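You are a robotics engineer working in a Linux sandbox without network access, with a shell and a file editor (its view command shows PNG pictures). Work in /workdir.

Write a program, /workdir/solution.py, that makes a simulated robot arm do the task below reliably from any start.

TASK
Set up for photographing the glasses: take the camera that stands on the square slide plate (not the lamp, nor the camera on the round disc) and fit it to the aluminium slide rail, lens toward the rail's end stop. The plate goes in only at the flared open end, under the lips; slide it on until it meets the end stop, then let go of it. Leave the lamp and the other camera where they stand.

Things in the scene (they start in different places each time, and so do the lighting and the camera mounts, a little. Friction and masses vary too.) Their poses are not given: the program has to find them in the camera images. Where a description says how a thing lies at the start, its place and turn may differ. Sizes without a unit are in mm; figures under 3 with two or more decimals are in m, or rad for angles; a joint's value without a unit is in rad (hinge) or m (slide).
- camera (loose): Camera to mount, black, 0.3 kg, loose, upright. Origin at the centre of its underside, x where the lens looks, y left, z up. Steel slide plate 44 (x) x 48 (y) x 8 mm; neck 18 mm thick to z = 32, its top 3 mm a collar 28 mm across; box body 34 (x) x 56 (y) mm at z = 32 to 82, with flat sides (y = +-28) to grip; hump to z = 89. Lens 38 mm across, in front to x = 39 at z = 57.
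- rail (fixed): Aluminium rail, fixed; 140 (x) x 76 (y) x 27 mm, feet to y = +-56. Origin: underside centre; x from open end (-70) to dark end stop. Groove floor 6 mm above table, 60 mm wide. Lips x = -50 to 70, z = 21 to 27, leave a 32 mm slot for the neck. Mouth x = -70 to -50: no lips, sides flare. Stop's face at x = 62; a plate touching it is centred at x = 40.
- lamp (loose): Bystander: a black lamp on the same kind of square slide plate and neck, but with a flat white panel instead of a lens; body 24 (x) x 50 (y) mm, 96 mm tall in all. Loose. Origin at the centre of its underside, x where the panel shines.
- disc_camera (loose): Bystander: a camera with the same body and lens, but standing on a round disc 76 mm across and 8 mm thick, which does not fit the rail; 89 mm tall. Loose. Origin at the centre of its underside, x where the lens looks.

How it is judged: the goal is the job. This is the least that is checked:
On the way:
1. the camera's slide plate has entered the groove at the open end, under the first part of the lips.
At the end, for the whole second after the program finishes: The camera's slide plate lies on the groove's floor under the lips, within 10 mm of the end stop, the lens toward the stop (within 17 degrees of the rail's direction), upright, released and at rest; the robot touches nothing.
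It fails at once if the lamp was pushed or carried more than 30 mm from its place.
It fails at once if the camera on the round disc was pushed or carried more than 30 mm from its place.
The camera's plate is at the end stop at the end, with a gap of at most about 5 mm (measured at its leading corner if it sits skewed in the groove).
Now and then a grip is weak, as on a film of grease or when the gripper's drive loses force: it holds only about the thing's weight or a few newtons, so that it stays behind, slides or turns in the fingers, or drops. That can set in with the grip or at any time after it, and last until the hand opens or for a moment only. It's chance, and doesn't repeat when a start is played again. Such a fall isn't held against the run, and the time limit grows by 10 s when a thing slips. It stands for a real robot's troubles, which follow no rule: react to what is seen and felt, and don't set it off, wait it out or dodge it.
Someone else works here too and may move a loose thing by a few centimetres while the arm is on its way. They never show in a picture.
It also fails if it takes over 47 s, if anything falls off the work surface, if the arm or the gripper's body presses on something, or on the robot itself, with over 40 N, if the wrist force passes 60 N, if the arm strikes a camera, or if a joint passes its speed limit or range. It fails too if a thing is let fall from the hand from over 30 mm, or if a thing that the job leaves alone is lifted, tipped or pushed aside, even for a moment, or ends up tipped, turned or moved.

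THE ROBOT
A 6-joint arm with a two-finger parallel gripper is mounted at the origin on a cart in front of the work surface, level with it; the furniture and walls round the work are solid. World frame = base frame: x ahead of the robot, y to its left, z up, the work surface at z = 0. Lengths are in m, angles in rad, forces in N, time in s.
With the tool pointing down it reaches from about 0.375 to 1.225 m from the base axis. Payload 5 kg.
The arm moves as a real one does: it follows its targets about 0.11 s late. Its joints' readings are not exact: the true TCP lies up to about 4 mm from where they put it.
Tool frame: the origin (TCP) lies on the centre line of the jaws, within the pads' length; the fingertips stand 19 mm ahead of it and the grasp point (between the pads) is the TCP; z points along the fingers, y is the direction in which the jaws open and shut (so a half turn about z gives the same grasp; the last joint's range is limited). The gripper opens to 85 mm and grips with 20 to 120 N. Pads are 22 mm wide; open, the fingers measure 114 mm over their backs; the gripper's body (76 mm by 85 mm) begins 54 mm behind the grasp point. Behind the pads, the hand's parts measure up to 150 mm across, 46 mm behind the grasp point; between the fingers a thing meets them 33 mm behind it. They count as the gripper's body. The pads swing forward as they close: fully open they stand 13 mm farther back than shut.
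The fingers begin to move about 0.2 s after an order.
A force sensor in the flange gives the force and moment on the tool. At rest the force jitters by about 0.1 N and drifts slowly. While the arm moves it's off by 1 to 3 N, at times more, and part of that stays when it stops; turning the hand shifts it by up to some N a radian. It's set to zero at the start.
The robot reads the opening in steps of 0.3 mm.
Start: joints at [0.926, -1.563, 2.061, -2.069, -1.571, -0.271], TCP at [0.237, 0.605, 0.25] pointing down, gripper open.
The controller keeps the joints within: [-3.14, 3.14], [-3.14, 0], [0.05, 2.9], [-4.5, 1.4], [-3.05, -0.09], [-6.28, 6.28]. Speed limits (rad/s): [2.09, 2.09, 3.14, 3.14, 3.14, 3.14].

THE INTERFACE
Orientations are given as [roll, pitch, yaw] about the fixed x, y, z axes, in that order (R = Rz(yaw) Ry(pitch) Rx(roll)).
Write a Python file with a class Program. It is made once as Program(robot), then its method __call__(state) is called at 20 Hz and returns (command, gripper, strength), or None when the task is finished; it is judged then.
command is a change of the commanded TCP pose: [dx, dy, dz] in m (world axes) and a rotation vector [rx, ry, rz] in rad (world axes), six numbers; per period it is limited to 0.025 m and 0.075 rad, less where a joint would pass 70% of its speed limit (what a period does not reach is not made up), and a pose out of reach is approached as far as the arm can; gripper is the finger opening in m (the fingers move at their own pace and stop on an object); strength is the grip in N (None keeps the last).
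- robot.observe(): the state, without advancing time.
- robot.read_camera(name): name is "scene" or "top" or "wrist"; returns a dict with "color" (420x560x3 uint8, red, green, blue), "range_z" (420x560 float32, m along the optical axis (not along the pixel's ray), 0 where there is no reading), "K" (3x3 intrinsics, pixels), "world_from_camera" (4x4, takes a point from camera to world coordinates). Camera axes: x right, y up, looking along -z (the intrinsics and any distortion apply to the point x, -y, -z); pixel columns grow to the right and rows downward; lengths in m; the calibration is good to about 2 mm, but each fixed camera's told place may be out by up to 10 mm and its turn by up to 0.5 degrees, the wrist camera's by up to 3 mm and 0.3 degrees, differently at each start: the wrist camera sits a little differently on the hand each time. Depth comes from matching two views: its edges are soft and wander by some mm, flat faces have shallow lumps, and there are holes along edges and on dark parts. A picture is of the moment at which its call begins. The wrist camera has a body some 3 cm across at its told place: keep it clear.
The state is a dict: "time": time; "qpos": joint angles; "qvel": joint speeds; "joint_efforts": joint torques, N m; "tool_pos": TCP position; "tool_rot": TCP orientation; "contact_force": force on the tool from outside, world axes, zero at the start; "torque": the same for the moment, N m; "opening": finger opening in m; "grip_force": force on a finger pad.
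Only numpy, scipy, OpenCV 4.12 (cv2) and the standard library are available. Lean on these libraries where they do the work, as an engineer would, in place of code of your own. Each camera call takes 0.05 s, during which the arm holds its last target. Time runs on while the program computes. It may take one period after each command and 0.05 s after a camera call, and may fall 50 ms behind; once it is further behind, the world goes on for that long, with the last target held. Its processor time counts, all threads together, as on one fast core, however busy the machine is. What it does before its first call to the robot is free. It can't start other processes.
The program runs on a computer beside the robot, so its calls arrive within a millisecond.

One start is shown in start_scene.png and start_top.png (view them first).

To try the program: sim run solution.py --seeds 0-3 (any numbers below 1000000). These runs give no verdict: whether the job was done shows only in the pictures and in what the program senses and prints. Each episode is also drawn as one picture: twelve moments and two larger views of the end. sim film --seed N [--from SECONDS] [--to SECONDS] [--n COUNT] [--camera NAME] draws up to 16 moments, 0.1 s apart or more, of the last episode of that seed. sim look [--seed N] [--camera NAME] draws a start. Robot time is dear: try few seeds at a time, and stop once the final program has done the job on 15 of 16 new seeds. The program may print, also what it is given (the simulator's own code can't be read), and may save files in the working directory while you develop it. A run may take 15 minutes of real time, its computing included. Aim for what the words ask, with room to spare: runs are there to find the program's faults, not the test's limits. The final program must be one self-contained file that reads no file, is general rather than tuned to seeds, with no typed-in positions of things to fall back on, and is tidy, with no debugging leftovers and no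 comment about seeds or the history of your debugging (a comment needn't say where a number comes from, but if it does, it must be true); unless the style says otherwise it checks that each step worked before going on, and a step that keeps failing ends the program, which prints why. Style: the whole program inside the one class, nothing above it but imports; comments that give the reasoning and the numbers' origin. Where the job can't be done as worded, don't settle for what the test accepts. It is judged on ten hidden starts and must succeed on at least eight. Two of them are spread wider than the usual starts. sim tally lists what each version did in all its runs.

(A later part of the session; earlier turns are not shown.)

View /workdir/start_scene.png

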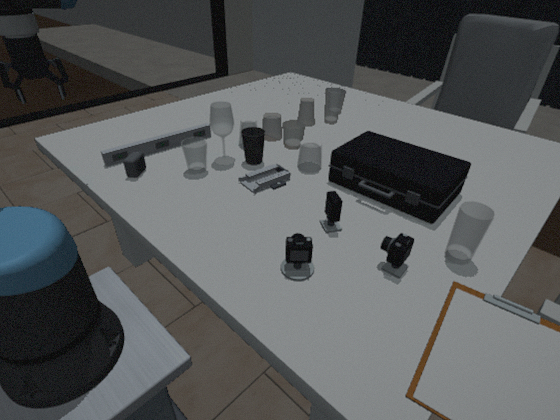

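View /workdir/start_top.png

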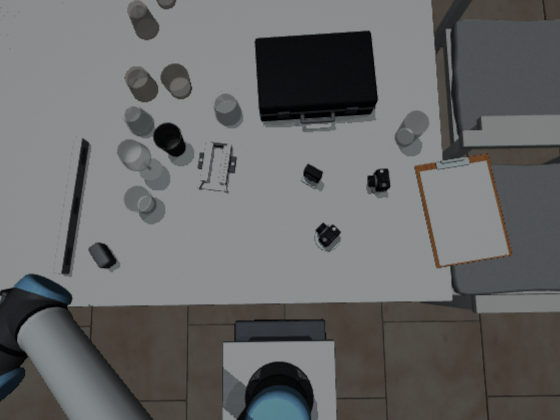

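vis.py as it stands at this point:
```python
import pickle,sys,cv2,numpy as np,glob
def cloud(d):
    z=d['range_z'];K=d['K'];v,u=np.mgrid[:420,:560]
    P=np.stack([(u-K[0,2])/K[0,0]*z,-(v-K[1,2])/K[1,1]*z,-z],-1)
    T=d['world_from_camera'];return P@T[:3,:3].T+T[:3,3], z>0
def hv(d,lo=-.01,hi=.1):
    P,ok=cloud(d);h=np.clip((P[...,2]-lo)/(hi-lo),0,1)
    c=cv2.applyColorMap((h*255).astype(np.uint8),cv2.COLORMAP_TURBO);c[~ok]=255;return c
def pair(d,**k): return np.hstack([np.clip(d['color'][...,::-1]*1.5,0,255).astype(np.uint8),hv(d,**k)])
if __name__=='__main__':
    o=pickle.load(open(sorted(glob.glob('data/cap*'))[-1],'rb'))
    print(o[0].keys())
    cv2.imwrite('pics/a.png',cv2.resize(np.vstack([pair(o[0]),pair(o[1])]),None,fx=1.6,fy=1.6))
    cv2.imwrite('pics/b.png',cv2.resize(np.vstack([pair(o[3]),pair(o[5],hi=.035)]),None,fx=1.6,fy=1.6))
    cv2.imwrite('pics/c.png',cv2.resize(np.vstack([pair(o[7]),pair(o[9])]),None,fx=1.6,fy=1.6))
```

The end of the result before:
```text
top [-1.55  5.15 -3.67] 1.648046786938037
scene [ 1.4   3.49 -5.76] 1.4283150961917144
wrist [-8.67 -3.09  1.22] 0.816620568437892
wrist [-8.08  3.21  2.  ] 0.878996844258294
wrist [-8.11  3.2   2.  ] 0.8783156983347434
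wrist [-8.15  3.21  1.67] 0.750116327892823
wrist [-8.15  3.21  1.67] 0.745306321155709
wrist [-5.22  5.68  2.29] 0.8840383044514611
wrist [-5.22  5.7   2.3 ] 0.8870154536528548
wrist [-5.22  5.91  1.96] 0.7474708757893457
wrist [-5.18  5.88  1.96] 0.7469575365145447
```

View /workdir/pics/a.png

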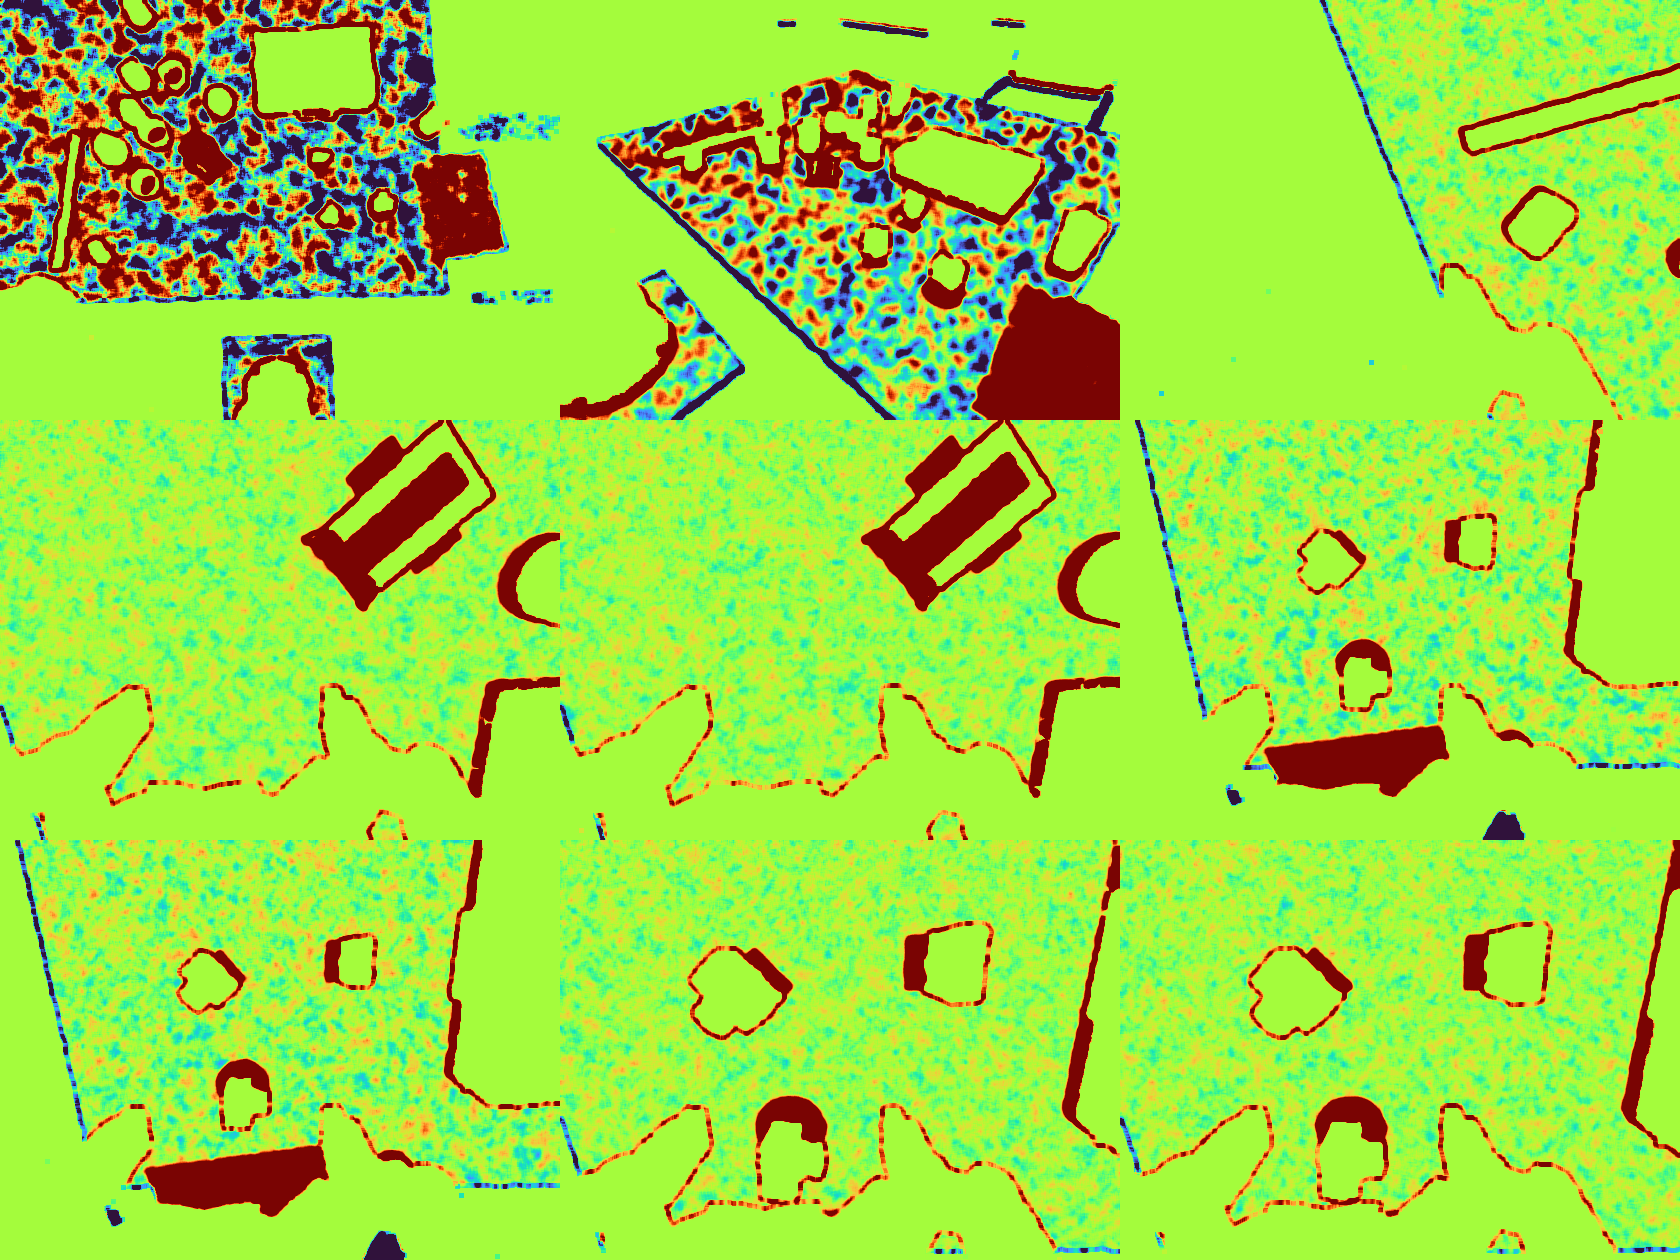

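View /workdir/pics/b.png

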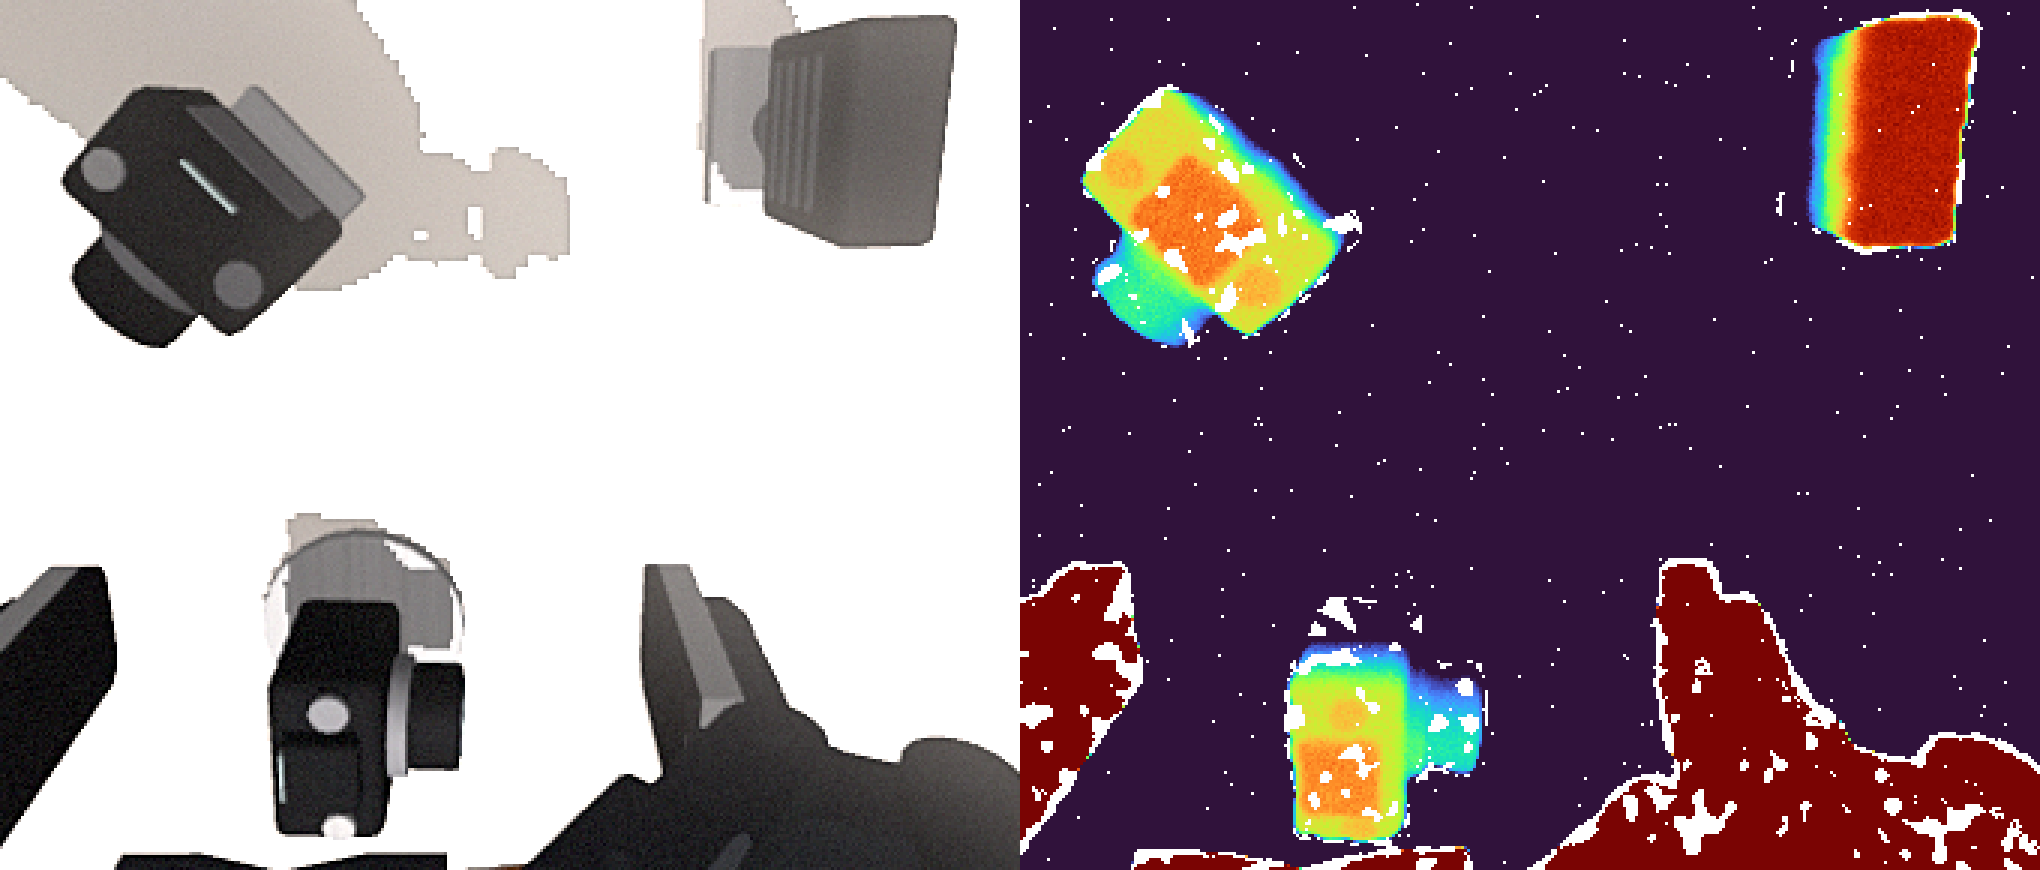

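```bash
cd /workdir; cat > solution.py <<'E'
import cv2
import numpy as np
from scipy import ndimage, sparse
from scipy.optimize import least_squares
from scipy.sparse.csgraph import dijkstra
from scipy.spatial import cKDTree
from scipy.spatial.transform import Rotation


class Program:
    """Fits the camera on the square plate to the slide rail.

    The top camera gives the rough layout. Everything that needs precision is measured with the
    wrist camera, by fitting the described shapes to its depth. The rail and the held camera are
    measured with the hand turned the same way and at nearly the same place, so the errors of
    the arm and of the wrist camera's mount are alike in both and cancel.

    A pose is [x, y, z, roll, pitch, yaw] in m and rad, with z counted from the table as last seen.
    Steps are generators that yield one command per period.
    """

    class Failed(Exception):
        """A step cannot be done; the program ends."""

    class Retry(Exception):
        """This grasp has gone wrong; the camera is put down and taken anew."""

    PERIOD = 0.05
    ATTEMPTS = 5

    # The hand meets a thing 33 mm behind the grasp point and the hump ends at 89 mm: gripping at
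    # 65 mm leaves 9 mm over the hump and has the pads on the flat sides.
    GRASP_Z = 0.065
    BODY_WIDTH = 0.056
    OPEN = 0.082
    GRIP = 80.0          # N; the stop acts 60 mm below the pads and must not turn the camera in them
    HOVER_Z = 0.135      # fingertips 27 mm or more over the hump, 20 mm or more over the lamp
    LOOK_Z = 0.19        # wrist camera some 0.3 m up: it sees the whole rail, at 1 mm a pixel
    CARRY_Z = 0.016      # plate over the table: clears flat things, and a fall is a short one

    # Places of the plate's centre in the rail's frame.
    FLOOR_Z = 0.006
    SLIDE_Z = 0.0095     # the 8 mm plate midway between the floor (6 mm) and the lips (21 mm)
    ENTRY_X = -0.107     # leading edge (22 mm ahead) 15 mm short of the open end (-70 mm)
    STOP_X = 0.040
    GAP_OK = 0.003       # 5 mm are allowed; 2 mm are kept for the error of measuring

    # Map of the table for the search and for routes: the arm's reach in front of the base.
    MAP_ORIGIN = np.array([0.25, -0.75])
    MAP_SIZE = np.array([0.9, 1.5])

    def __init__(self, robot):
        self.robot = robot
        self.rail_templates = self.make_rail_templates()
        self.state = robot.observe()
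        self.target = np.r_[self.state["tool_pos"], np.pi, 0.0, self.state["tool_rot"][2]]
        self.table_z = 0.0       # the table's height by the arm's own readings
        self.opening = self.OPEN
        self.rail = None         # pose of the rail
        self.camera = None       # pose of the camera to mount, as last seen
        self.in_hand = None      # its transform in the tool frame while it is held
        self.held_depth = None   # its pixels in the wrist picture, and their depths
        self.obstacles = None    # points on everything else that stands on the table
        self.on_table = None     # points on the table
        self.steps = self.run()

    def __call__(self, state):
        self.state = state
        try:
            return next(self.steps, None)
        except self.Failed as why:
            self.say(f"giving up: {why}")
            return None

    def say(self, text):
        print(f"[{self.robot.observe()['time']:5.1f} s] {text}")

    # ------------------------------------------------------------------ the job

    def run(self):
        rail_guess, candidates = self.survey()
        yield from self.measure_rail(rail_guess)
        yield from self.identify(candidates)
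        for _ in range(self.ATTEMPTS):
            try:
                yield from self.grasp()
                if not self.in_groove():
                    yield from self.carry()
                yield from self.slide()
            except self.Retry as why:
                self.say(f"trying again: {why}")
            yield from self.put_down()
            yield from self.find_again()
            if self.mounted():
                self.say("done: the camera stands at the end stop")
                return
        raise self.Failed(f"the camera is not at the end stop after {self.ATTEMPTS} attempts")

    def survey(self):
        """Rough pose of the rail, and places of things the size of a camera, likeliest first."""
        view = self.look("top")
        points = view["points"][view["valid"]]
        self.on_table = points[np.abs(points[:, 2]) < 0.01][::3, :2]
        self.obstacles = self.standing(view)
        candidates = []
        for blob in self.blobs(points[self.on_map(points) & (points[:, 2] > 0.06)], 0.004):
            top = np.percentile(blob[:, 2], 90)
            sides = np.sort(cv2.minAreaRect(blob[:, :2].astype(np.float32))[1])
            # From above, body and lens fill 56 x 56 mm and most of the top is 82 to 89 mm high.
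            misfit = np.abs(sides - 0.056).sum() + 2 * abs(top - 0.086)
            place = blob[:, :2].mean(axis=0)
            if misfit < 0.09 and np.linalg.norm(place) > 0.375:
                # The cameras are black and the glasses mostly pale: dark things come first.
                shade = np.median(view["grey"][self.pixels(view, blob)]) / np.median(view["grey"])
                candidates.append((misfit + 0.1 * shade, place))
        candidates.sort(key=lambda c: c[0])
        return self.match_rail(view), [place for _, place in candidates[:5]]

    def measure_rail(self, guess):
        """Measures the rail with the hand turned as it will be for the slide."""
        for _ in range(3):
            yield from self.hop(self.hand_over(guess, self.LOOK_Z, along=0.01))
            view = self.look("wrist")
            points = view["points"][view["smooth"]]
            near = np.linalg.norm(points[:, :2] - guess[:2], axis=1) < 0.095
            points = points[near & (points[:, 2] > 0.014) & (points[:, 2] < 0.032)]
            if len(points) < 300:
                continue
            starts = [guess, guess + [0, 0, 0, 0, 0, np.pi]]
            pose, share = self.fit(self.rail_distance, points, starts, [0, 1, 5])
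            as_expected = abs(self.wrap(pose[5] - guess[5])) < 0.3
            if share > 0.7 and as_expected:
                self.rail = pose
                self.say(f"rail at {pose[:2].round(3)}, heading {np.degrees(pose[5]):.0f} deg")
                return
            guess = pose
        raise self.Failed("the rail cannot be made out")

    def identify(self, candidates):
        """Looks at the candidates until one has the camera's body, a lens and no disc."""
        for place in candidates * 2:
            # The wrist camera is 77 mm out along the tool's x. With the hand 20 mm back from the
            # thing it looks down at a slant, sees the base, and the fingers hide nothing.
            yaw = self.target[5]
            xy = place - 0.02 * np.array([np.cos(yaw), np.sin(yaw)])
            yield from self.hop(np.r_[xy, self.LOOK_Z, np.pi, 0, yaw])
            pose = self.locate(self.look("wrist"), place)
            if pose is not None:
                self.camera = pose
                self.say(f"camera at {pose[:2].round(3)}, heading {np.degrees(pose[5]):.0f} deg")
                self.forget_obstacle(place)
                return
        raise self.Failed("no camera on a square plate is to be seen")

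    def find_again(self):
        """Updates the camera's pose from where the hand is, or else from higher up."""
        for height in (None, self.LOOK_Z, self.LOOK_Z + 0.05):
            if height:
                yield from self.hop(self.hand_over(self.camera, height, along=0.02))
            pose = self.locate(self.look("wrist"), self.camera[:2])
            if pose is not None:
                self.camera = pose
                return
        raise self.Failed("the camera is lost or has fallen over")

    def grasp(self):
        """Takes the camera by its sides, looking again on the way in case it has been moved."""
        for _ in range(5):
            goal = self.grasp_pose()
            hover = np.r_[goal[:2], self.HOVER_Z, goal[3:]]
            if not self.lined_up(goal):
                yield from self.hop(hover)
                yield from self.find_again()
                continue
            # The last look is with the fingertips level with the hump, just short of the sides.
            yield from self.move([goal + [0, 0, 0.035, 0, 0, 0]], speed=0.15)
            yield from self.find_again()
            if self.lined_up(self.grasp_pose()):
                break
        else:
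            raise self.Failed("the camera does not stay in place")

        rest = self.force()

        def nothing_hit():
            if np.linalg.norm(self.force() - rest) > 10:
                raise self.Retry("the fingers hit something")

        yield from self.move([self.grasp_pose()], speed=0.08, check=nothing_hit)
        yield from self.set_fingers(0.0)
        if not self.fingers_on_body():
            raise self.Retry(f"the fingers stopped at {1e3 * self.state['opening']:.0f} mm")
        if not self.measure_in_hand():
            raise self.Retry("the camera is not seen between the fingers")

    def carry(self):
        """Brings the camera in front of the open end, lens toward the stop."""
        entry = self.on_rail(self.ENTRY_X, self.CARRY_Z)
        here = self.held_pose()
        lifted = np.r_[here[:2], self.CARRY_Z, 0, 0, here[5]]
        yield from self.move_held([lifted], speed=0.06)
        if self.at_mouth():
            yield from self.move_held([entry], speed=0.06)
            return
        # The bystanders may have been moved since the survey.
        for name in ("top", "scene", "wrist"):
            self.obstacles = np.vstack([self.obstacles, self.standing(self.look(name))])
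        self.forget_obstacle(here[:2])
        route = self.route(here[:2], entry[:2])
        if route is None:
            self.say("no way round the other things: going over them")
            z = self.tallest(here[:2], entry[:2]) + 0.02
            route = np.array([[*here[:2], self.CARRY_Z], [*here[:2], z], [*entry[:2], z], entry[:3]])
        covered = np.r_[0, np.cumsum(np.linalg.norm(np.diff(route, axis=0), axis=1))]
        turn = self.hand_yaw(entry[5] + np.pi) - self.target[5]
        yaws = here[5] + turn * covered / max(covered[-1], 1e-6)
        yield from self.move_held(np.c_[route, np.zeros((len(route), 2)), yaws][1:], speed=0.13)

    def slide(self):
        """Slides the plate along the groove, clear of floor and lips, until it meets the stop."""
        if not self.in_groove():
            if not self.measure_in_hand():
                raise self.Retry("the camera is not seen between the fingers")
            yield from self.move_held([self.on_rail(self.ENTRY_X, self.SLIDE_Z)], speed=0.05)
        x = self.rail_coordinates(self.held_pose())[0]
        short = self.STOP_X - 0.006
        yield from self.move_held([self.on_rail(min(x, short), self.SLIDE_Z)], speed=0.04)
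        yield from self.move_held([self.on_rail(short, self.SLIDE_Z)], speed=0.06, force_limit=12)
        self.check_held()
        # The stop is expected 6 mm on; 4 mm more cover the error of the measurements.
        ahead = self.matrix(self.rail)[:3, 0]
        felt = yield from self.touch(ahead, 0.010, 2.5)
        self.say("the end stop is " + ("felt" if felt else "not felt"))

    def put_down(self):
        """Stands the camera upright on what is under it, lets go and rises."""
        if self.in_hand is not None:
            yield from self.wait(3)
            if self.measure_in_hand() and self.fingers_on_body():
                yield from self.lower()
        self.in_hand = self.held_depth = None
        yield from self.set_fingers(self.OPEN)
        yield from self.move([np.r_[self.target[:2], max(self.target[2], self.HOVER_Z),
                                    self.target[3:]]], speed=0.2)

    def lower(self):
        pose = self.held_pose()
        x = self.rail_coordinates(pose)[0]
        on_floor = self.in_groove() or (self.at_mouth() and x > -0.094)
        ground = self.FLOOR_Z if on_floor else 0.0
        if abs(pose[4]) > 0.1 and not on_floor:
            # A camera that has turned in the fingers is righted about the plate's lower edge,
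            # which works whether that edge drags on the table or hangs free.
            edge = np.array([0.022 * np.sign(pose[4]), 0, 0])
            pivot = self.to_world(pose, edge)
            upright = np.r_[pivot[:2], max(pivot[2], ground) + 0.001, 0, 0, pose[5]]
            upright[:3] = self.to_world(upright, -edge)
            yield from self.move([self.hand_for(upright)], speed=0.08, turn_rate=0.8)
            self.measure_in_hand()
            pose = self.held_pose()
        height = pose[2] - 0.022 * abs(np.sin(pose[4])) - ground
        if height > 0.006:
            yield from self.move([self.target - [0, 0, height - 0.004, 0, 0, 0]], speed=0.1)
            height = 0.004
        if height > 0.0005:
            yield from self.touch(np.array([0, 0, -1.0]), height + 0.001, 2.0)
        self.camera = self.held_pose()

    # ------------------------------------------------------------------ checks

    def rail_coordinates(self, pose):
        return self.to_local(self.rail, pose[:3])

    def in_groove(self):
        """The plate's leading edge is under the lips, which begin at -50 mm."""
        x, y, z = self.rail_coordinates(self.camera)
        return -0.070 < x < 0.05 and abs(y) < 0.012 and z < 0.016

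    def at_mouth(self):
        x, y, _ = self.rail_coordinates(self.camera)
        turned = abs(self.wrap(self.camera[5] - self.rail[5]))
        return -0.12 < x <= -0.070 and abs(y) < 0.02 and turned < 0.4

    def mounted(self):
        if not self.in_groove():
            return False
        x, _, z = self.rail_coordinates(self.camera)
        skew = abs(self.wrap(self.camera[5] - self.rail[5]))
        gap = self.STOP_X - x
        self.say(f"gap to the stop {1e3 * gap:.1f} mm, skew {np.degrees(skew):.1f} deg")
        flat = abs(z - self.FLOOR_Z) < 0.003 and np.abs(self.camera[3:5]).max() < 0.08
        return gap < self.GAP_OK and skew < 0.15 and flat

    def lined_up(self, goal):
        """The open fingers (13 mm spare a side) can go straight down to this grasp."""
        error = goal - self.target
        return np.linalg.norm(error[:2]) < 0.006 and np.abs(self.wrap(error[3:])).max() < 0.1

    def fingers_on_body(self):
        return abs(self.state["opening"] - self.BODY_WIDTH) < 0.004

    def check_held(self):
        """The held camera keeps its depths in the wrist picture unless it slips."""
        if not self.fingers_on_body():
            raise self.Retry("the camera has left the fingers")
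        pixels, before = self.held_depth
        now = self.robot.read_camera("wrist")["range_z"][pixels]
        # Noise is under 1 mm and the groove has 3.5 mm of play up and down.
        if np.mean(np.abs(now - before)[now > 0] > 0.0025) > 0.3:
            raise self.Retry("the camera has slipped in the fingers")

    def force(self):
        return np.array(self.state["contact_force"])

    # ------------------------------------------------------------------ poses

    @staticmethod
    def wrap(angle):
        return (angle + np.pi) % (2 * np.pi) - np.pi

    @staticmethod
    def matrix(pose):
        transform = np.eye(4)
        transform[:3, :3] = Rotation.from_euler("xyz", pose[3:]).as_matrix()
        transform[:3, 3] = pose[:3]
        return transform

    @staticmethod
    def pose_of(transform):
        return np.r_[transform[:3, 3], Rotation.from_matrix(transform[:3, :3]).as_euler("xyz")]

    def to_local(self, pose, points):
        return (points - pose[:3]) @ self.matrix(pose)[:3, :3]

    def to_world(self, pose, points):
        return points @ self.matrix(pose)[:3, :3].T + pose[:3]

    def hand_pose(self):
        state = self.robot.observe()
        return np.r_[state["tool_pos"] - np.array([0, 0, self.table_z]), state["tool_rot"]]

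    def held_pose(self):
        return self.pose_of(self.matrix(self.hand_pose()) @ self.in_hand)

    def on_rail(self, x, z):
        return np.r_[self.to_world(self.rail, np.array([x, 0, z])), 0, 0, self.rail[5]]

    def hand_yaw(self, yaw):
        """The nearest turn of the hand to this heading that suits the last joint's +-6.28."""
        turn = self.wrap(yaw - self.target[5])
        # With the tool down the last joint turns against the yaw. The margin is for the turn
        # of the base, which it has to make up for.
        joint = self.state["qpos"][5] - turn
        if abs(joint) > 5.4 and abs(turn) > 0.5:
            turn += 2 * np.pi * np.sign(joint)
        return self.target[5] + turn

    def hand_over(self, pose, z, along=0.0):
        """The hand over a thing, with the wrist camera on the thing's -x side.

        From there it sees the rear of the plate, and it stays away from what is behind the stop.
        """
        xy = pose[:2] + along * np.array([np.cos(pose[5]), np.sin(pose[5])])
        return np.r_[xy, z, np.pi, 0, self.hand_yaw(pose[5] + np.pi)]

    def grasp_pose(self):
        point = self.to_world(self.camera, np.array([0, 0, self.GRASP_Z]))
        return self.hand_over(np.r_[point, self.camera[3:]], point[2])

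    def hand_for(self, pose, yaw_near=None):
        """The hand's pose that puts the held camera at this pose."""
        hand = self.pose_of(self.matrix(pose) @ np.linalg.inv(self.in_hand))
        near = np.array([np.pi, 0, self.target[5] if yaw_near is None else yaw_near])
        hand[3:] = near + self.wrap(hand[3:] - near)
        return hand

    # ------------------------------------------------------------------ motion

    def command(self, pose):
        shift = pose[:3] - self.target[:3]
        turn = Rotation.from_euler("xyz", pose[3:]) * Rotation.from_euler("xyz", self.target[3:]).inv()
        self.target = np.array(pose)
        return np.r_[shift, turn.as_rotvec()], self.opening, self.GRIP

    def wait(self, periods):
        for _ in range(periods):
            yield self.command(self.target)

    def move(self, poses, speed, turn_rate=1.2, check=None, tick=PERIOD):
        """Goes through the poses with a smooth start and stop, and waits for the arm to arrive.

        check is called before each step; tick is the time a step takes with it.
        """
        path = np.vstack([self.target, poses])
        legs = np.diff(path, axis=0)
        times = np.r_[0, np.cumsum(np.maximum(np.linalg.norm(legs[:, :3], axis=1) / speed,
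                                              np.linalg.norm(legs[:, 3:], axis=1) / turn_rate))]
        cruise = np.ones(int(times[-1] / tick) + 1)
        pace = np.convolve(cruise, np.ones(round(0.25 / tick)))
        for t in times[-1] * np.cumsum(pace) / pace.sum():
            if check:
                check()
            yield self.command(np.array([np.interp(t, times, column) for column in path.T]))
        for _ in range(12):
            yield self.command(self.target)
            if np.abs(self.state["qvel"]).max() < 0.008:
                break
        miss = np.linalg.norm(self.hand_pose()[:3] - self.target[:3])
        if miss > 0.005:
            raise self.Failed(f"the arm stopped {1e3 * miss:.0f} mm from its target")

    def hop(self, goal):
        """Moves the empty hand, with the fingertips over everything near the way."""
        clear = max(self.tallest(self.target[:2], goal[:2]) + 0.035, self.HOVER_Z)
        ends = [np.r_[pose[:2], max(pose[2], clear), pose[3:]] for pose in (self.target, goal)]
        yield from self.move(ends + [goal], speed=0.35)

    def move_held(self, poses, speed, force_limit=15):
        """Moves the held camera through the poses, watching the grip and the wrist's force."""
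        hands, yaw, last = [], self.target[5], self.held_pose()[5]
        for pose in poses:
            hands.append(self.hand_for(pose, yaw + self.wrap(pose[5] - last)))
            yaw, last = hands[-1][5], pose[5]
        rest = self.force()

        def check():
            if np.linalg.norm(self.force() - rest) > force_limit:
                raise self.Retry("the camera has run into something")
            self.check_held()

        # With a picture a step takes two periods, so its 0.075 rad allow at most 0.75 rad/s.
        yield from self.move(hands, speed, 0.7, check, 2 * self.PERIOD)
        self.camera = self.held_pose()

    def touch(self, direction, distance, threshold):
        """Creeps on until the force against the motion rises, then takes the load off again."""
        step = 0.0005    # 10 mm/s: the arm's lag of 0.11 s then overshoots by about 1 mm
        rest = self.force()
        for i in range(int(distance / step) + 4):
            if (rest - self.force()) @ direction > threshold:
                ahead = (self.target[:3] - self.hand_pose()[:3]) @ direction
                yield self.command(self.target - np.r_[ahead * direction, 0, 0, 0])
                yield from self.wait(3)
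                return True
            advance = step if i * step < distance else 0.0
            yield self.command(self.target + np.r_[advance * direction, 0, 0, 0])
        return False

    def set_fingers(self, opening):
        """Orders an opening and waits until the fingers have stopped."""
        self.opening = opening
        yield from self.wait(6)    # they start 0.2 s after the order
        seen = []
        while len(seen) < 4 or (np.ptp(seen[-4:]) > 0.0004 and len(seen) < 40):
            seen.append(self.state["opening"])
            yield from self.wait(1)
        if self.state["opening"] < opening - 0.01:
            raise self.Failed("the fingers do not open")

    # ------------------------------------------------------------------ routes

    def on_map(self, points):
        offset = points[:, :2] - self.MAP_ORIGIN
        return np.all((offset > 0) & (offset < self.MAP_SIZE), axis=1)

    def standing(self, view):
        """Points on things that stand on the table, thinned to one per 5 mm, without the robot."""
        points = view["points"][view["smooth"]]
        # Over 0.22 m there is only the arm, which is never in its own way.
        points = points[(points[:, 2] > 0.013) & (points[:, 2] < 0.22)]
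        points = points[self.on_map(points)]
        from_hand = points - self.hand_pose()[:3]
        reach = np.where(from_hand[:, 2] > 0.025, 0.12, 0.065)
        is_hand = (from_hand[:, 2] > -0.03) & (np.linalg.norm(from_hand[:, :2], axis=1) < reach)
        points = points[~is_hand]
        cells = np.floor(points / 0.005).astype(np.int64) @ [1, 1000, 1000000]
        return points[np.unique(cells, return_index=True)[1]]

    def forget_obstacle(self, place):
        """The camera reaches 43 mm from its centre, and the fixed cameras may be 10 mm out."""
        self.obstacles = self.obstacles[np.linalg.norm(self.obstacles[:, :2] - place, axis=1) > 0.055]

    def tallest(self, a, b):
        """Height of the tallest thing that the hand, 150 mm across, passes on a straight way."""
        way = cKDTree(np.linspace(a, b, 40))
        near = way.query(self.obstacles[:, :2], distance_upper_bound=0.09)[0] < 0.09
        return self.obstacles[near, 2].max(initial=0.0)

    def route(self, start, end):
        """A way for the carried camera between the other things, or None if it is too tight."""
        cell = 0.01
        shape = tuple((self.MAP_SIZE / cell).astype(int))
        grid = np.indices(shape).reshape(2, -1).T * cell + self.MAP_ORIGIN
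        # Room that is left round the load at any heading. Lens and fingers reach 45 mm from the
        # centre; what is taller than the lamp meets the hand (75 mm) or the wrist camera (95 mm).
        room = np.full(len(grid), 0.06)
        others = self.obstacles[self.rail_distance(self.to_local(self.rail, self.obstacles)) > 0.02]
        for height, reach in ((0.0, 0.045), (0.11, 0.075), (0.17, 0.095)):
            points = others[others[:, 2] > height, :2]
            if len(points):
                distance = cKDTree(points).query(grid, distance_upper_bound=0.16)[0]
                room = np.minimum(room, distance - reach)
        # Only the plate, 33 mm to its corners, is low enough to meet the rail. The point of entry
        # is close to it by design, so the rail and the table's edge count with a bonus.
        x, y, _ = self.to_local(self.rail, np.c_[grid, np.zeros(len(grid))]).T
        from_rail = np.hypot(np.maximum(np.abs(x) - 0.07, 0), np.maximum(np.abs(y) - 0.05, 0))
        room = np.minimum(room, from_rail - 0.033 + 0.015)
        over_table = cKDTree(self.on_table).query(grid, distance_upper_bound=0.05)[0] < 0.05
        reachable = np.linalg.norm(grid, axis=1) > 0.38
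        cost = 1 + 30 * ((0.06 - room) / 0.06) ** 3 + 100 * ~(over_table & reachable)

        index = np.arange(len(grid)).reshape(shape)
        pairs = [(index[:-1], index[1:], 1.0), (index[:, :-1], index[:, 1:], 1.0),
                 (index[:-1, :-1], index[1:, 1:], 1.414), (index[:-1, 1:], index[1:, :-1], 1.414)]
        tails, heads, weights = (np.concatenate(part) for part in zip(
            *[(a.ravel(), b.ravel(), (length * (cost[a] + cost[b])).ravel()) for a, b, length in pairs]))
        graph = sparse.csr_matrix((weights, (tails, heads)), shape=(len(grid),) * 2)
        first, last = cKDTree(grid).query([start, end])[1]
        previous = dijkstra(graph, directed=False, indices=last, return_predecessors=True)[1]
        nodes = [first]
        while nodes[-1] != last:
            nodes.append(previous[nodes[-1]])
        if room[nodes].min() < 0.01:
            return None
        way = ndimage.uniform_filter1d(np.vstack([start, grid[nodes], end]), 5, axis=0, mode="nearest")
        way = np.vstack([start, way[1:-1], end])
        return np.c_[way, np.full(len(way), self.CARRY_Z)]

    # ------------------------------------------------------------------ pictures

    def look(self, name):
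        """A picture as points, turned about the lens and shifted so that the table is z = 0."""
        picture = self.robot.read_camera(name)
        depth, K = picture["range_z"], picture["K"]
        transform = np.array(picture["world_from_camera"])
        rows, columns = np.indices(depth.shape, dtype=np.float32)
        local = np.stack([(columns - K[0, 2]) / K[0, 0] * depth,
                          (K[1, 2] - rows) / K[1, 1] * depth, -depth], axis=-1)
        valid = depth > 0

        sample = local[::5, ::5][valid[::5, ::5]] @ transform[:3, :3].T
        design = np.c_[sample[:, :2], np.ones(len(sample))]
        plane = np.array([0, 0, -transform[2, 3]])
        for band in (0.02, 0.008, 0.004, 0.003, 0.002, 0.002):
            flat = np.abs(sample[:, 2] - design @ plane) < band
            if flat.sum() < 200:
                raise self.Failed(f"the {name} camera does not see the table")
            plane = np.linalg.lstsq(design[flat], sample[flat, 2], rcond=None)[0]
        level = Rotation.from_rotvec([-plane[1], plane[0], 0]).as_matrix()
        transform[:3, :3] = level @ transform[:3, :3]
        if name == "wrist":
            table_z = transform[2, 3] + plane[2]
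            self.target[2] += self.table_z - table_z
            self.table_z = table_z
        transform[2, 3] = -plane[2]

        # At an edge the depth is smeared into points that hang in the air: a step of more than
        # 8 pixel widths within 3 pixels marks them.
        kernel = np.ones((3, 3), np.uint8)
        spread = cv2.dilate(depth, kernel) - cv2.erode(np.where(valid, depth, np.float32(9)), kernel)
        return {"points": cv2.transform(local.astype(np.float32), transform[:3]), "valid": valid,
                "smooth": valid & (spread < 0.002 + 8 * depth / K[0, 0]), "depth": depth,
                "grey": cv2.cvtColor(picture["color"], cv2.COLOR_RGB2GRAY), "K": K,
                "transform": transform}

    @staticmethod
    def pixels(view, points):
        """Rows and columns at which the points appear, kept inside the picture."""
        local = (points - view["transform"][:3, 3]) @ view["transform"][:3, :3]
        u, v, w = view["K"] @ (local * [1, -1, -1]).T
        rows, columns = view["depth"].shape
        return (np.clip(np.rint(v / w), 0, rows - 1).astype(int),
                np.clip(np.rint(u / w), 0, columns - 1).astype(int))

    @staticmethod
    def blobs(points, cell):
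        """Groups of points that hang together as seen from above."""
        if len(points) == 0:
            return []
        cells = tuple(((points[:, :2] - points[:, :2].min(axis=0)) / cell).astype(int).T)
        taken = np.zeros([c.max() + 1 for c in cells], bool)
        taken[cells] = True
        labels = ndimage.label(taken, np.ones((3, 3)))[0][cells]
        return [points[labels == label] for label in np.flatnonzero(np.bincount(labels) > 40)]

    # ------------------------------------------------------------------ shapes

    @staticmethod
    def solid(*excess):
        """Signed distance to a solid, from how far a point lies beyond it along each axis."""
        excess = np.array(excess)
        return np.linalg.norm(np.maximum(excess, 0), axis=0) + np.minimum(excess.max(axis=0), 0)

    def rail_distance(self, points):
        x, y, z = points[:, 0], np.abs(points[:, 1]), points[:, 2]
        lips = self.solid(np.abs(x - 0.01) - 0.06, np.abs(y - 0.027) - 0.011, np.abs(z - 0.024) - 0.003)
        walls = self.solid(np.abs(x - 0.01) - 0.06, np.abs(y - 0.034) - 0.004, z - 0.027)
        stop = self.solid(np.abs(x - 0.066) - 0.004, y - 0.038, z - 0.027)
        floor = self.solid(np.abs(x) - 0.07, y - 0.038, z - self.FLOOR_Z)
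        return np.min([lips, walls, stop, floor], axis=0)

    def lens_distance(self, points):
        x, y, z = points.T
        return self.solid(np.abs(x - 0.02) - 0.019, np.hypot(y, z - 0.057) - 0.019)

    def camera_distance(self, points):
        x, y, z = points[:, 0], np.abs(points[:, 1]), points[:, 2]
        plate = self.solid(np.abs(x) - 0.022, y - 0.024, np.abs(z - 0.004) - 0.004)
        body = self.solid(np.abs(x) - 0.017, y - 0.028, np.abs(z - 0.057) - 0.025)
        # The hump's length and width are read from wrist pictures.
        hump = self.solid(np.abs(x + 0.002) - 0.013, y - 0.012, np.abs(z - 0.08) - 0.009)
        return np.min([plate, body, hump, self.lens_distance(points)], axis=0)

    def fit(self, distance, points, starts, free):
        """The pose that lays a shape on the points, and the share of them within 2.5 mm of it."""
        points = points[::len(points) // 700 + 1].astype(float)
        best = None
        for start in starts:
            def residuals(values):
                pose = start.copy()
                pose[free] = values
                return distance(self.to_local(pose, points))

            scales = np.array([1, 1, 1, 30, 30, 30.0])[free]    # a turn acts at some 33 mm
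            result = least_squares(residuals, start[free], loss="soft_l1", f_scale=0.001,
                                   x_scale=0.01 * scales, ftol=1e-4, max_nfev=30)
            if best is None or result.cost < best.cost:
                best, pose = result, start.copy()
                pose[free] = result.x
        pose[3:] = self.wrap(pose[3:])
        return pose, np.mean(np.abs(best.fun) < 0.0025)

    def make_rail_templates(self):
        """Height maps of the rail with bare table round it: 4 mm cells, every 10 degrees."""
        x, y = (np.indices((51, 51)) - 25) * 0.004
        templates = []
        for yaw in np.radians(np.arange(0, 360, 10)):
            local = self.to_local(np.r_[np.zeros(5), yaw], np.c_[x.ravel(), y.ravel(), 0 * x.ravel()])
            height = np.zeros(len(local), np.float32)
            for z in (self.FLOOR_Z, 0.027):
                height[self.rail_distance(local + [0, 0, z - 0.001]) < 0] = z
            templates.append((yaw, cv2.GaussianBlur(height.reshape(x.shape), (0, 0), 1.0)))
        return templates

    def match_rail(self, view):
        shape = tuple((self.MAP_SIZE / 0.004).astype(int))
        grid = np.indices(shape).reshape(2, -1).T * 0.004 + self.MAP_ORIGIN
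        pixels = self.pixels(view, np.c_[grid, np.full(len(grid), 0.027)])
        height = np.where(view["valid"], view["points"][..., 2], 0)[pixels].reshape(shape)
        # Tall things are levelled away, so that a glass beside the rail does not spoil the match.
        tall = ndimage.binary_dilation(height > 0.04, iterations=2)
        height = np.where(tall, 0, np.maximum(height, 0)).astype(np.float32)
        matches = []
        for yaw, template in self.rail_templates:
            _, score, _, (column, row) = cv2.minMaxLoc(
                cv2.matchTemplate(height + 0.001, template, cv2.TM_CCOEFF_NORMED)
                * (cv2.blur(height, template.shape)[25:-25, 25:-25] > template.mean() / 2))
            matches.append((score, row, column, yaw))
        score, row, column, yaw = max(matches)
        if score < 0.55:
            raise self.Failed("the rail is not to be seen")
        return np.r_[self.MAP_ORIGIN + 0.004 * np.array([row + 25, column + 25]), 0, 0, 0, self.wrap(yaw)]

    def loose_points(self, view, place, radius):
        """Points of a wrist picture near a place that are not on the table, the rail or the hand."""
        points = view["points"][view["smooth"]]
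        points = points[(points[:, 2] > 0.004) & (np.linalg.norm(points[:, :2] - place, axis=1) < radius)]
        x, y, z = self.to_local(self.hand_pose(), points).T
        fingers = (np.abs(y) > self.state["opening"] / 2 - 0.004) & (np.abs(x) < 0.025) & (z < 0.025)
        a, b, c = self.to_local(self.rail, points).T
        rail = (np.abs(a) < 0.075) & (np.abs(b) < 0.06) & (c < 0.031)
        return points[~fingers & (z > -0.031) & ~rail]

    def locate(self, view, place):
        """Pose of the standing camera on the square plate nearest to a place, or None."""
        points = self.loose_points(view, place, 0.12)
        blobs = [b for b in self.blobs(points[points[:, 2] > 0.035], 0.004) if len(b) > 500]
        for blob in sorted(blobs, key=lambda b: np.linalg.norm(b[:, :2].mean(axis=0) - place)):
            # The hump, the highest part, is about over the centre. The heading is searched.
            top = np.percentile(blob[:, 2], 97)
            centre = blob[blob[:, 2] > top - 0.005, :2].mean(axis=0)
            few = blob[::len(blob) // 200 + 1]
            starts = [np.r_[centre, top - 0.089, 0, 0, yaw] for yaw in np.radians(np.arange(0, 360, 15))]
            starts.sort(key=lambda s: np.abs(self.camera_distance(self.to_local(s, few))).mean())
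            pose, _ = self.fit(self.camera_distance, few, starts[:3], [0, 1, 2, 4, 5])
            own = points[np.abs(self.camera_distance(self.to_local(pose, points))) < 0.005]
            if len(own) < 300:
                continue
            pose, _ = self.fit(self.camera_distance, own, [pose], [0, 1, 2, 3, 4, 5])
            if self.is_our_camera(view, blob, pose):
                return pose
        return None

    def is_our_camera(self, view, blob, pose):
        local = self.to_local(pose, blob)
        on_shape = np.abs(self.camera_distance(local)) < 0.003
        on_lens = on_shape & (local[:, 0] > 0.022)
        stands = -0.004 < pose[2] < 0.016 and np.abs(pose[3:5]).max() < 0.45
        if on_shape.mean() < 0.8 or on_lens.mean() < 0.04 or not stands:
            return False
        # Beside the square plate but within the disc's 38 mm one sees the ground or the disc's
        # top, 8 mm up.
        points = view["points"][view["smooth"]]
        x, y, z = self.to_local(pose, points[np.linalg.norm(points[:, :2] - pose[:2], axis=1) < 0.05]).T
        ring = (np.hypot(x, y) < 0.036) & ((np.abs(x) > 0.025) | (np.abs(y) > 0.027))
        ground, disc = np.sum(ring & (z < 0.004)), np.sum(ring & (np.abs(z - 0.008) < 0.003))
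        return ground > 20 and ground > 2 * disc

    def measure_in_hand(self):
        """Measures how the camera sits in the fingers; False if it is not there."""
        view = self.look("wrist")
        hand = self.hand_pose()
        start = self.camera if self.in_hand is None else self.held_pose()
        points = self.loose_points(view, hand[:2], 0.075)
        points = points[np.abs(self.to_local(hand, points)[:, 1]) < 0.033]
        if len(points) < 500:
            return False
        # The pads leave it free only to slide along them and to turn about their axis.
        starts = [self.pose_of(self.matrix(start) @ self.matrix(np.array([0, 0, self.GRASP_Z, 0, pitch, 0]))
                               @ self.matrix(np.array([0, 0, -self.GRASP_Z, 0, 0, 0])))
                  for pitch in (0, -0.5, 0.5)]
        pose, share = self.fit(self.camera_distance, points, starts[:1], [0, 1, 2, 4, 5])
        if share < 0.85:
            pose, share = self.fit(self.camera_distance, points, starts, [0, 1, 2, 4, 5])
        if share < 0.7:
            return False
        self.camera = pose
        self.in_hand = np.linalg.inv(self.matrix(hand)) @ self.matrix(pose)
        local = self.to_local(pose, points)
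        pixels = self.pixels(view, points[np.abs(self.camera_distance(local)) < 0.002])
        self.held_depth = pixels, view["depth"][pixels]
        return True
E
cat > off.py <<'E'
from vis import *
import time
from solution import Program
np.set_printoptions(precision=4,suppress=True,linewidth=160)
o=pickle.load(open(sorted(glob.glob('data/cap*'))[0],'rb'))
class R:
    d=o[0]
    def observe(s): return s.d['st']
    def read_camera(s,n): return s.d
r=R();p=Program(r)
t=time.process_time();g,c=p.survey();print(g,c,time.process_time()-t, p.obstacles[:,2].max())
for i in(3,4,5,6):
    r.d=o[i];v=p.look('wrist');P=v['points'][v['smooth']];P=P[(np.linalg.norm(P[:,:2]-g[:2],axis=1)<.095)&(P[:,2]>.014)&(P[:,2]<.032)]
    t=time.process_time();f=p.fit(p.rail_distance,P,[g,g+[0,0,0,0,0,np.pi]],[0,1,5]);print(f,p.table_z,time.process_time()-t)
p.rail=f[0]
def plot(L,sc=6000,zr=(0,.1)):
    ims=[]
    for a,b in((0,1),(0,2),(1,2)):
        im=np.full((640,640,3),255,np.uint8)
        for k in range(-10,11):
            cv2.line(im,(int(320+k*.01*sc),0),(int(320+k*.01*sc),640),(200,200,200) if k else (0,0,0));y=int((320 if b==1 else 600)-k*.01*sc);cv2.line(im,(0,y),(640,y),(200,200,200) if k else (0,0,0))
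        col=cv2.applyColorMap(np.clip((L[:,2]-zr[0])/(zr[1]-zr[0])*255,0,255).astype(np.uint8)[:,None],cv2.COLORMAP_TURBO)[:,0]
        for q,cc in zip(L,col): cv2.circle(im,(int(320+q[a]*sc),int((320 if b==1 else 600)-q[b]*sc)),1,cc.tolist(),-1)
        ims.append(im)
    return np.hstack(ims)
A=plot(p.to_local(p.rail,P),4000,(.01,.03))
for i in(7,8,9,10):
    r.d=o[i];p.state=r.d['st'];v=p.look('wrist')
    for pl in c:
        t=time.process_time();q=p.locate(v,pl);print(i,pl,q,time.process_time()-t)
        if q is not None: B=p.to_local(q,p.loose_points(v,q[:2],.06)); cam=q
cv2.imwrite('pics/a.png',np.vstack([A,plot(B,zr=(.07,.092))]))
p.forget_obstacle(cam[:2]);t=time.process_time();print(p.route(cam[:2],p.on_rail(-.107,0)[:2])[::4],time.process_time()-t)
E
OMP_NUM_THREADS=1 python3 off.py
```

View /workdir/pics/a.png

```text
[0.674  0.214  0.     0.     0.     0.6981] [array([ 0.5178, -0.2988], dtype=float32), array([ 0.4853, -0.1483], dtype=float32), array([0.7079, 0.3277], dtype=float32), array([ 0.6519, -0.1256], dtype=float32), array([0.5998, 0.3887], dtype=float32)] 0.11835666 0.18583022
(array([0.6741, 0.2083, 0.    , 0.    , 0.    , 0.76  ]), np.float64(0.9483037156704361)) 0.001982936313290329 0.011407690000000081
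(array([0.675 , 0.2093, 0.    , 0.    , 0.    , 0.7301]), np.float64(0.9597423510466989)) 0.0020099915458550166 0.014381990000000067
(array([0.6755, 0.2094, 0.    , 0.    , 0.    , 0.7409]), np.float64(0.9729323308270676)) 0.0016560516744864584 0.01375696000000004
(array([0.6755, 0.2091, 0.    , 0.    , 0.    , 0.7373]), np.float64(0.9714285714285714)) 0.00166078096928024 0.017919650000000065
7 [ 0.5178 -0.2988] None 0.04665883999999998
7 [ 0.4853 -0.1483] [ 0.4953 -0.1477 -0.0006  0.0042  0.0665 -2.3927] 0.04555615999999996
7 [0.7079 0.3277] None 0.00872842000000007
7 [ 0.6519 -0.1256] None 0.05597591000000002
7 [0.5998 0.3887] None 0.009262740000000047
8 [ 0.5178 -0.2988] None 0.053702559999999844
8 [ 0.4853 -0.1483] [ 0.4941 -0.147  -0.0006  0.0014  0.0594 -2.3736] 0.053598869999999854
8 [0.7079 0.3277] None 0.008320780000000028
8 [ 0.6519 -0.1256] None 0.06374309
8 [0.5998 0.3887] None 0.008913769999999932
9 [ 0.5178 -0.2988] None 0.05158693000000003
9 [ 0.4853 -0.1483] [ 0.4933 -0.147  -0.0005  0.002   0.0458 -2.3761] 0.04895694000000006
9 [0.7079 0.3277] None 0.008686250000000006
9 [ 0.6519 -0.1256] None 0.059767369999999875
9 [0.5998 0.3887] None 0.008388290000000076
10 [ 0.5178 -0.2988] None 0.04291654
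10 [ 0.4853 -0.1483] [ 0.4935 -0.1475 -0.0006  0.0082  0.0426 -2.3729] 0.044697589999999954
10 [0.7079 0.3277] None 0.008598359000000055
10 [ 0.6519 -0.1256] None 0.039894550000000084
10 [0.5998 0.3887] None 0.008645679999999878
[[ 0.4935 -0.1475  0.016 ]
 [ 0.514  -0.12    0.016 ]
 [ 0.52   -0.08    0.016 ]
 [ 0.524  -0.04    0.016 ]
 [ 0.55   -0.      0.016 ]
 [ 0.57    0.04    0.016 ]
 [ 0.57    0.08    0.016 ]
 [ 0.582   0.12    0.016 ]] 0.04067064999999981
```

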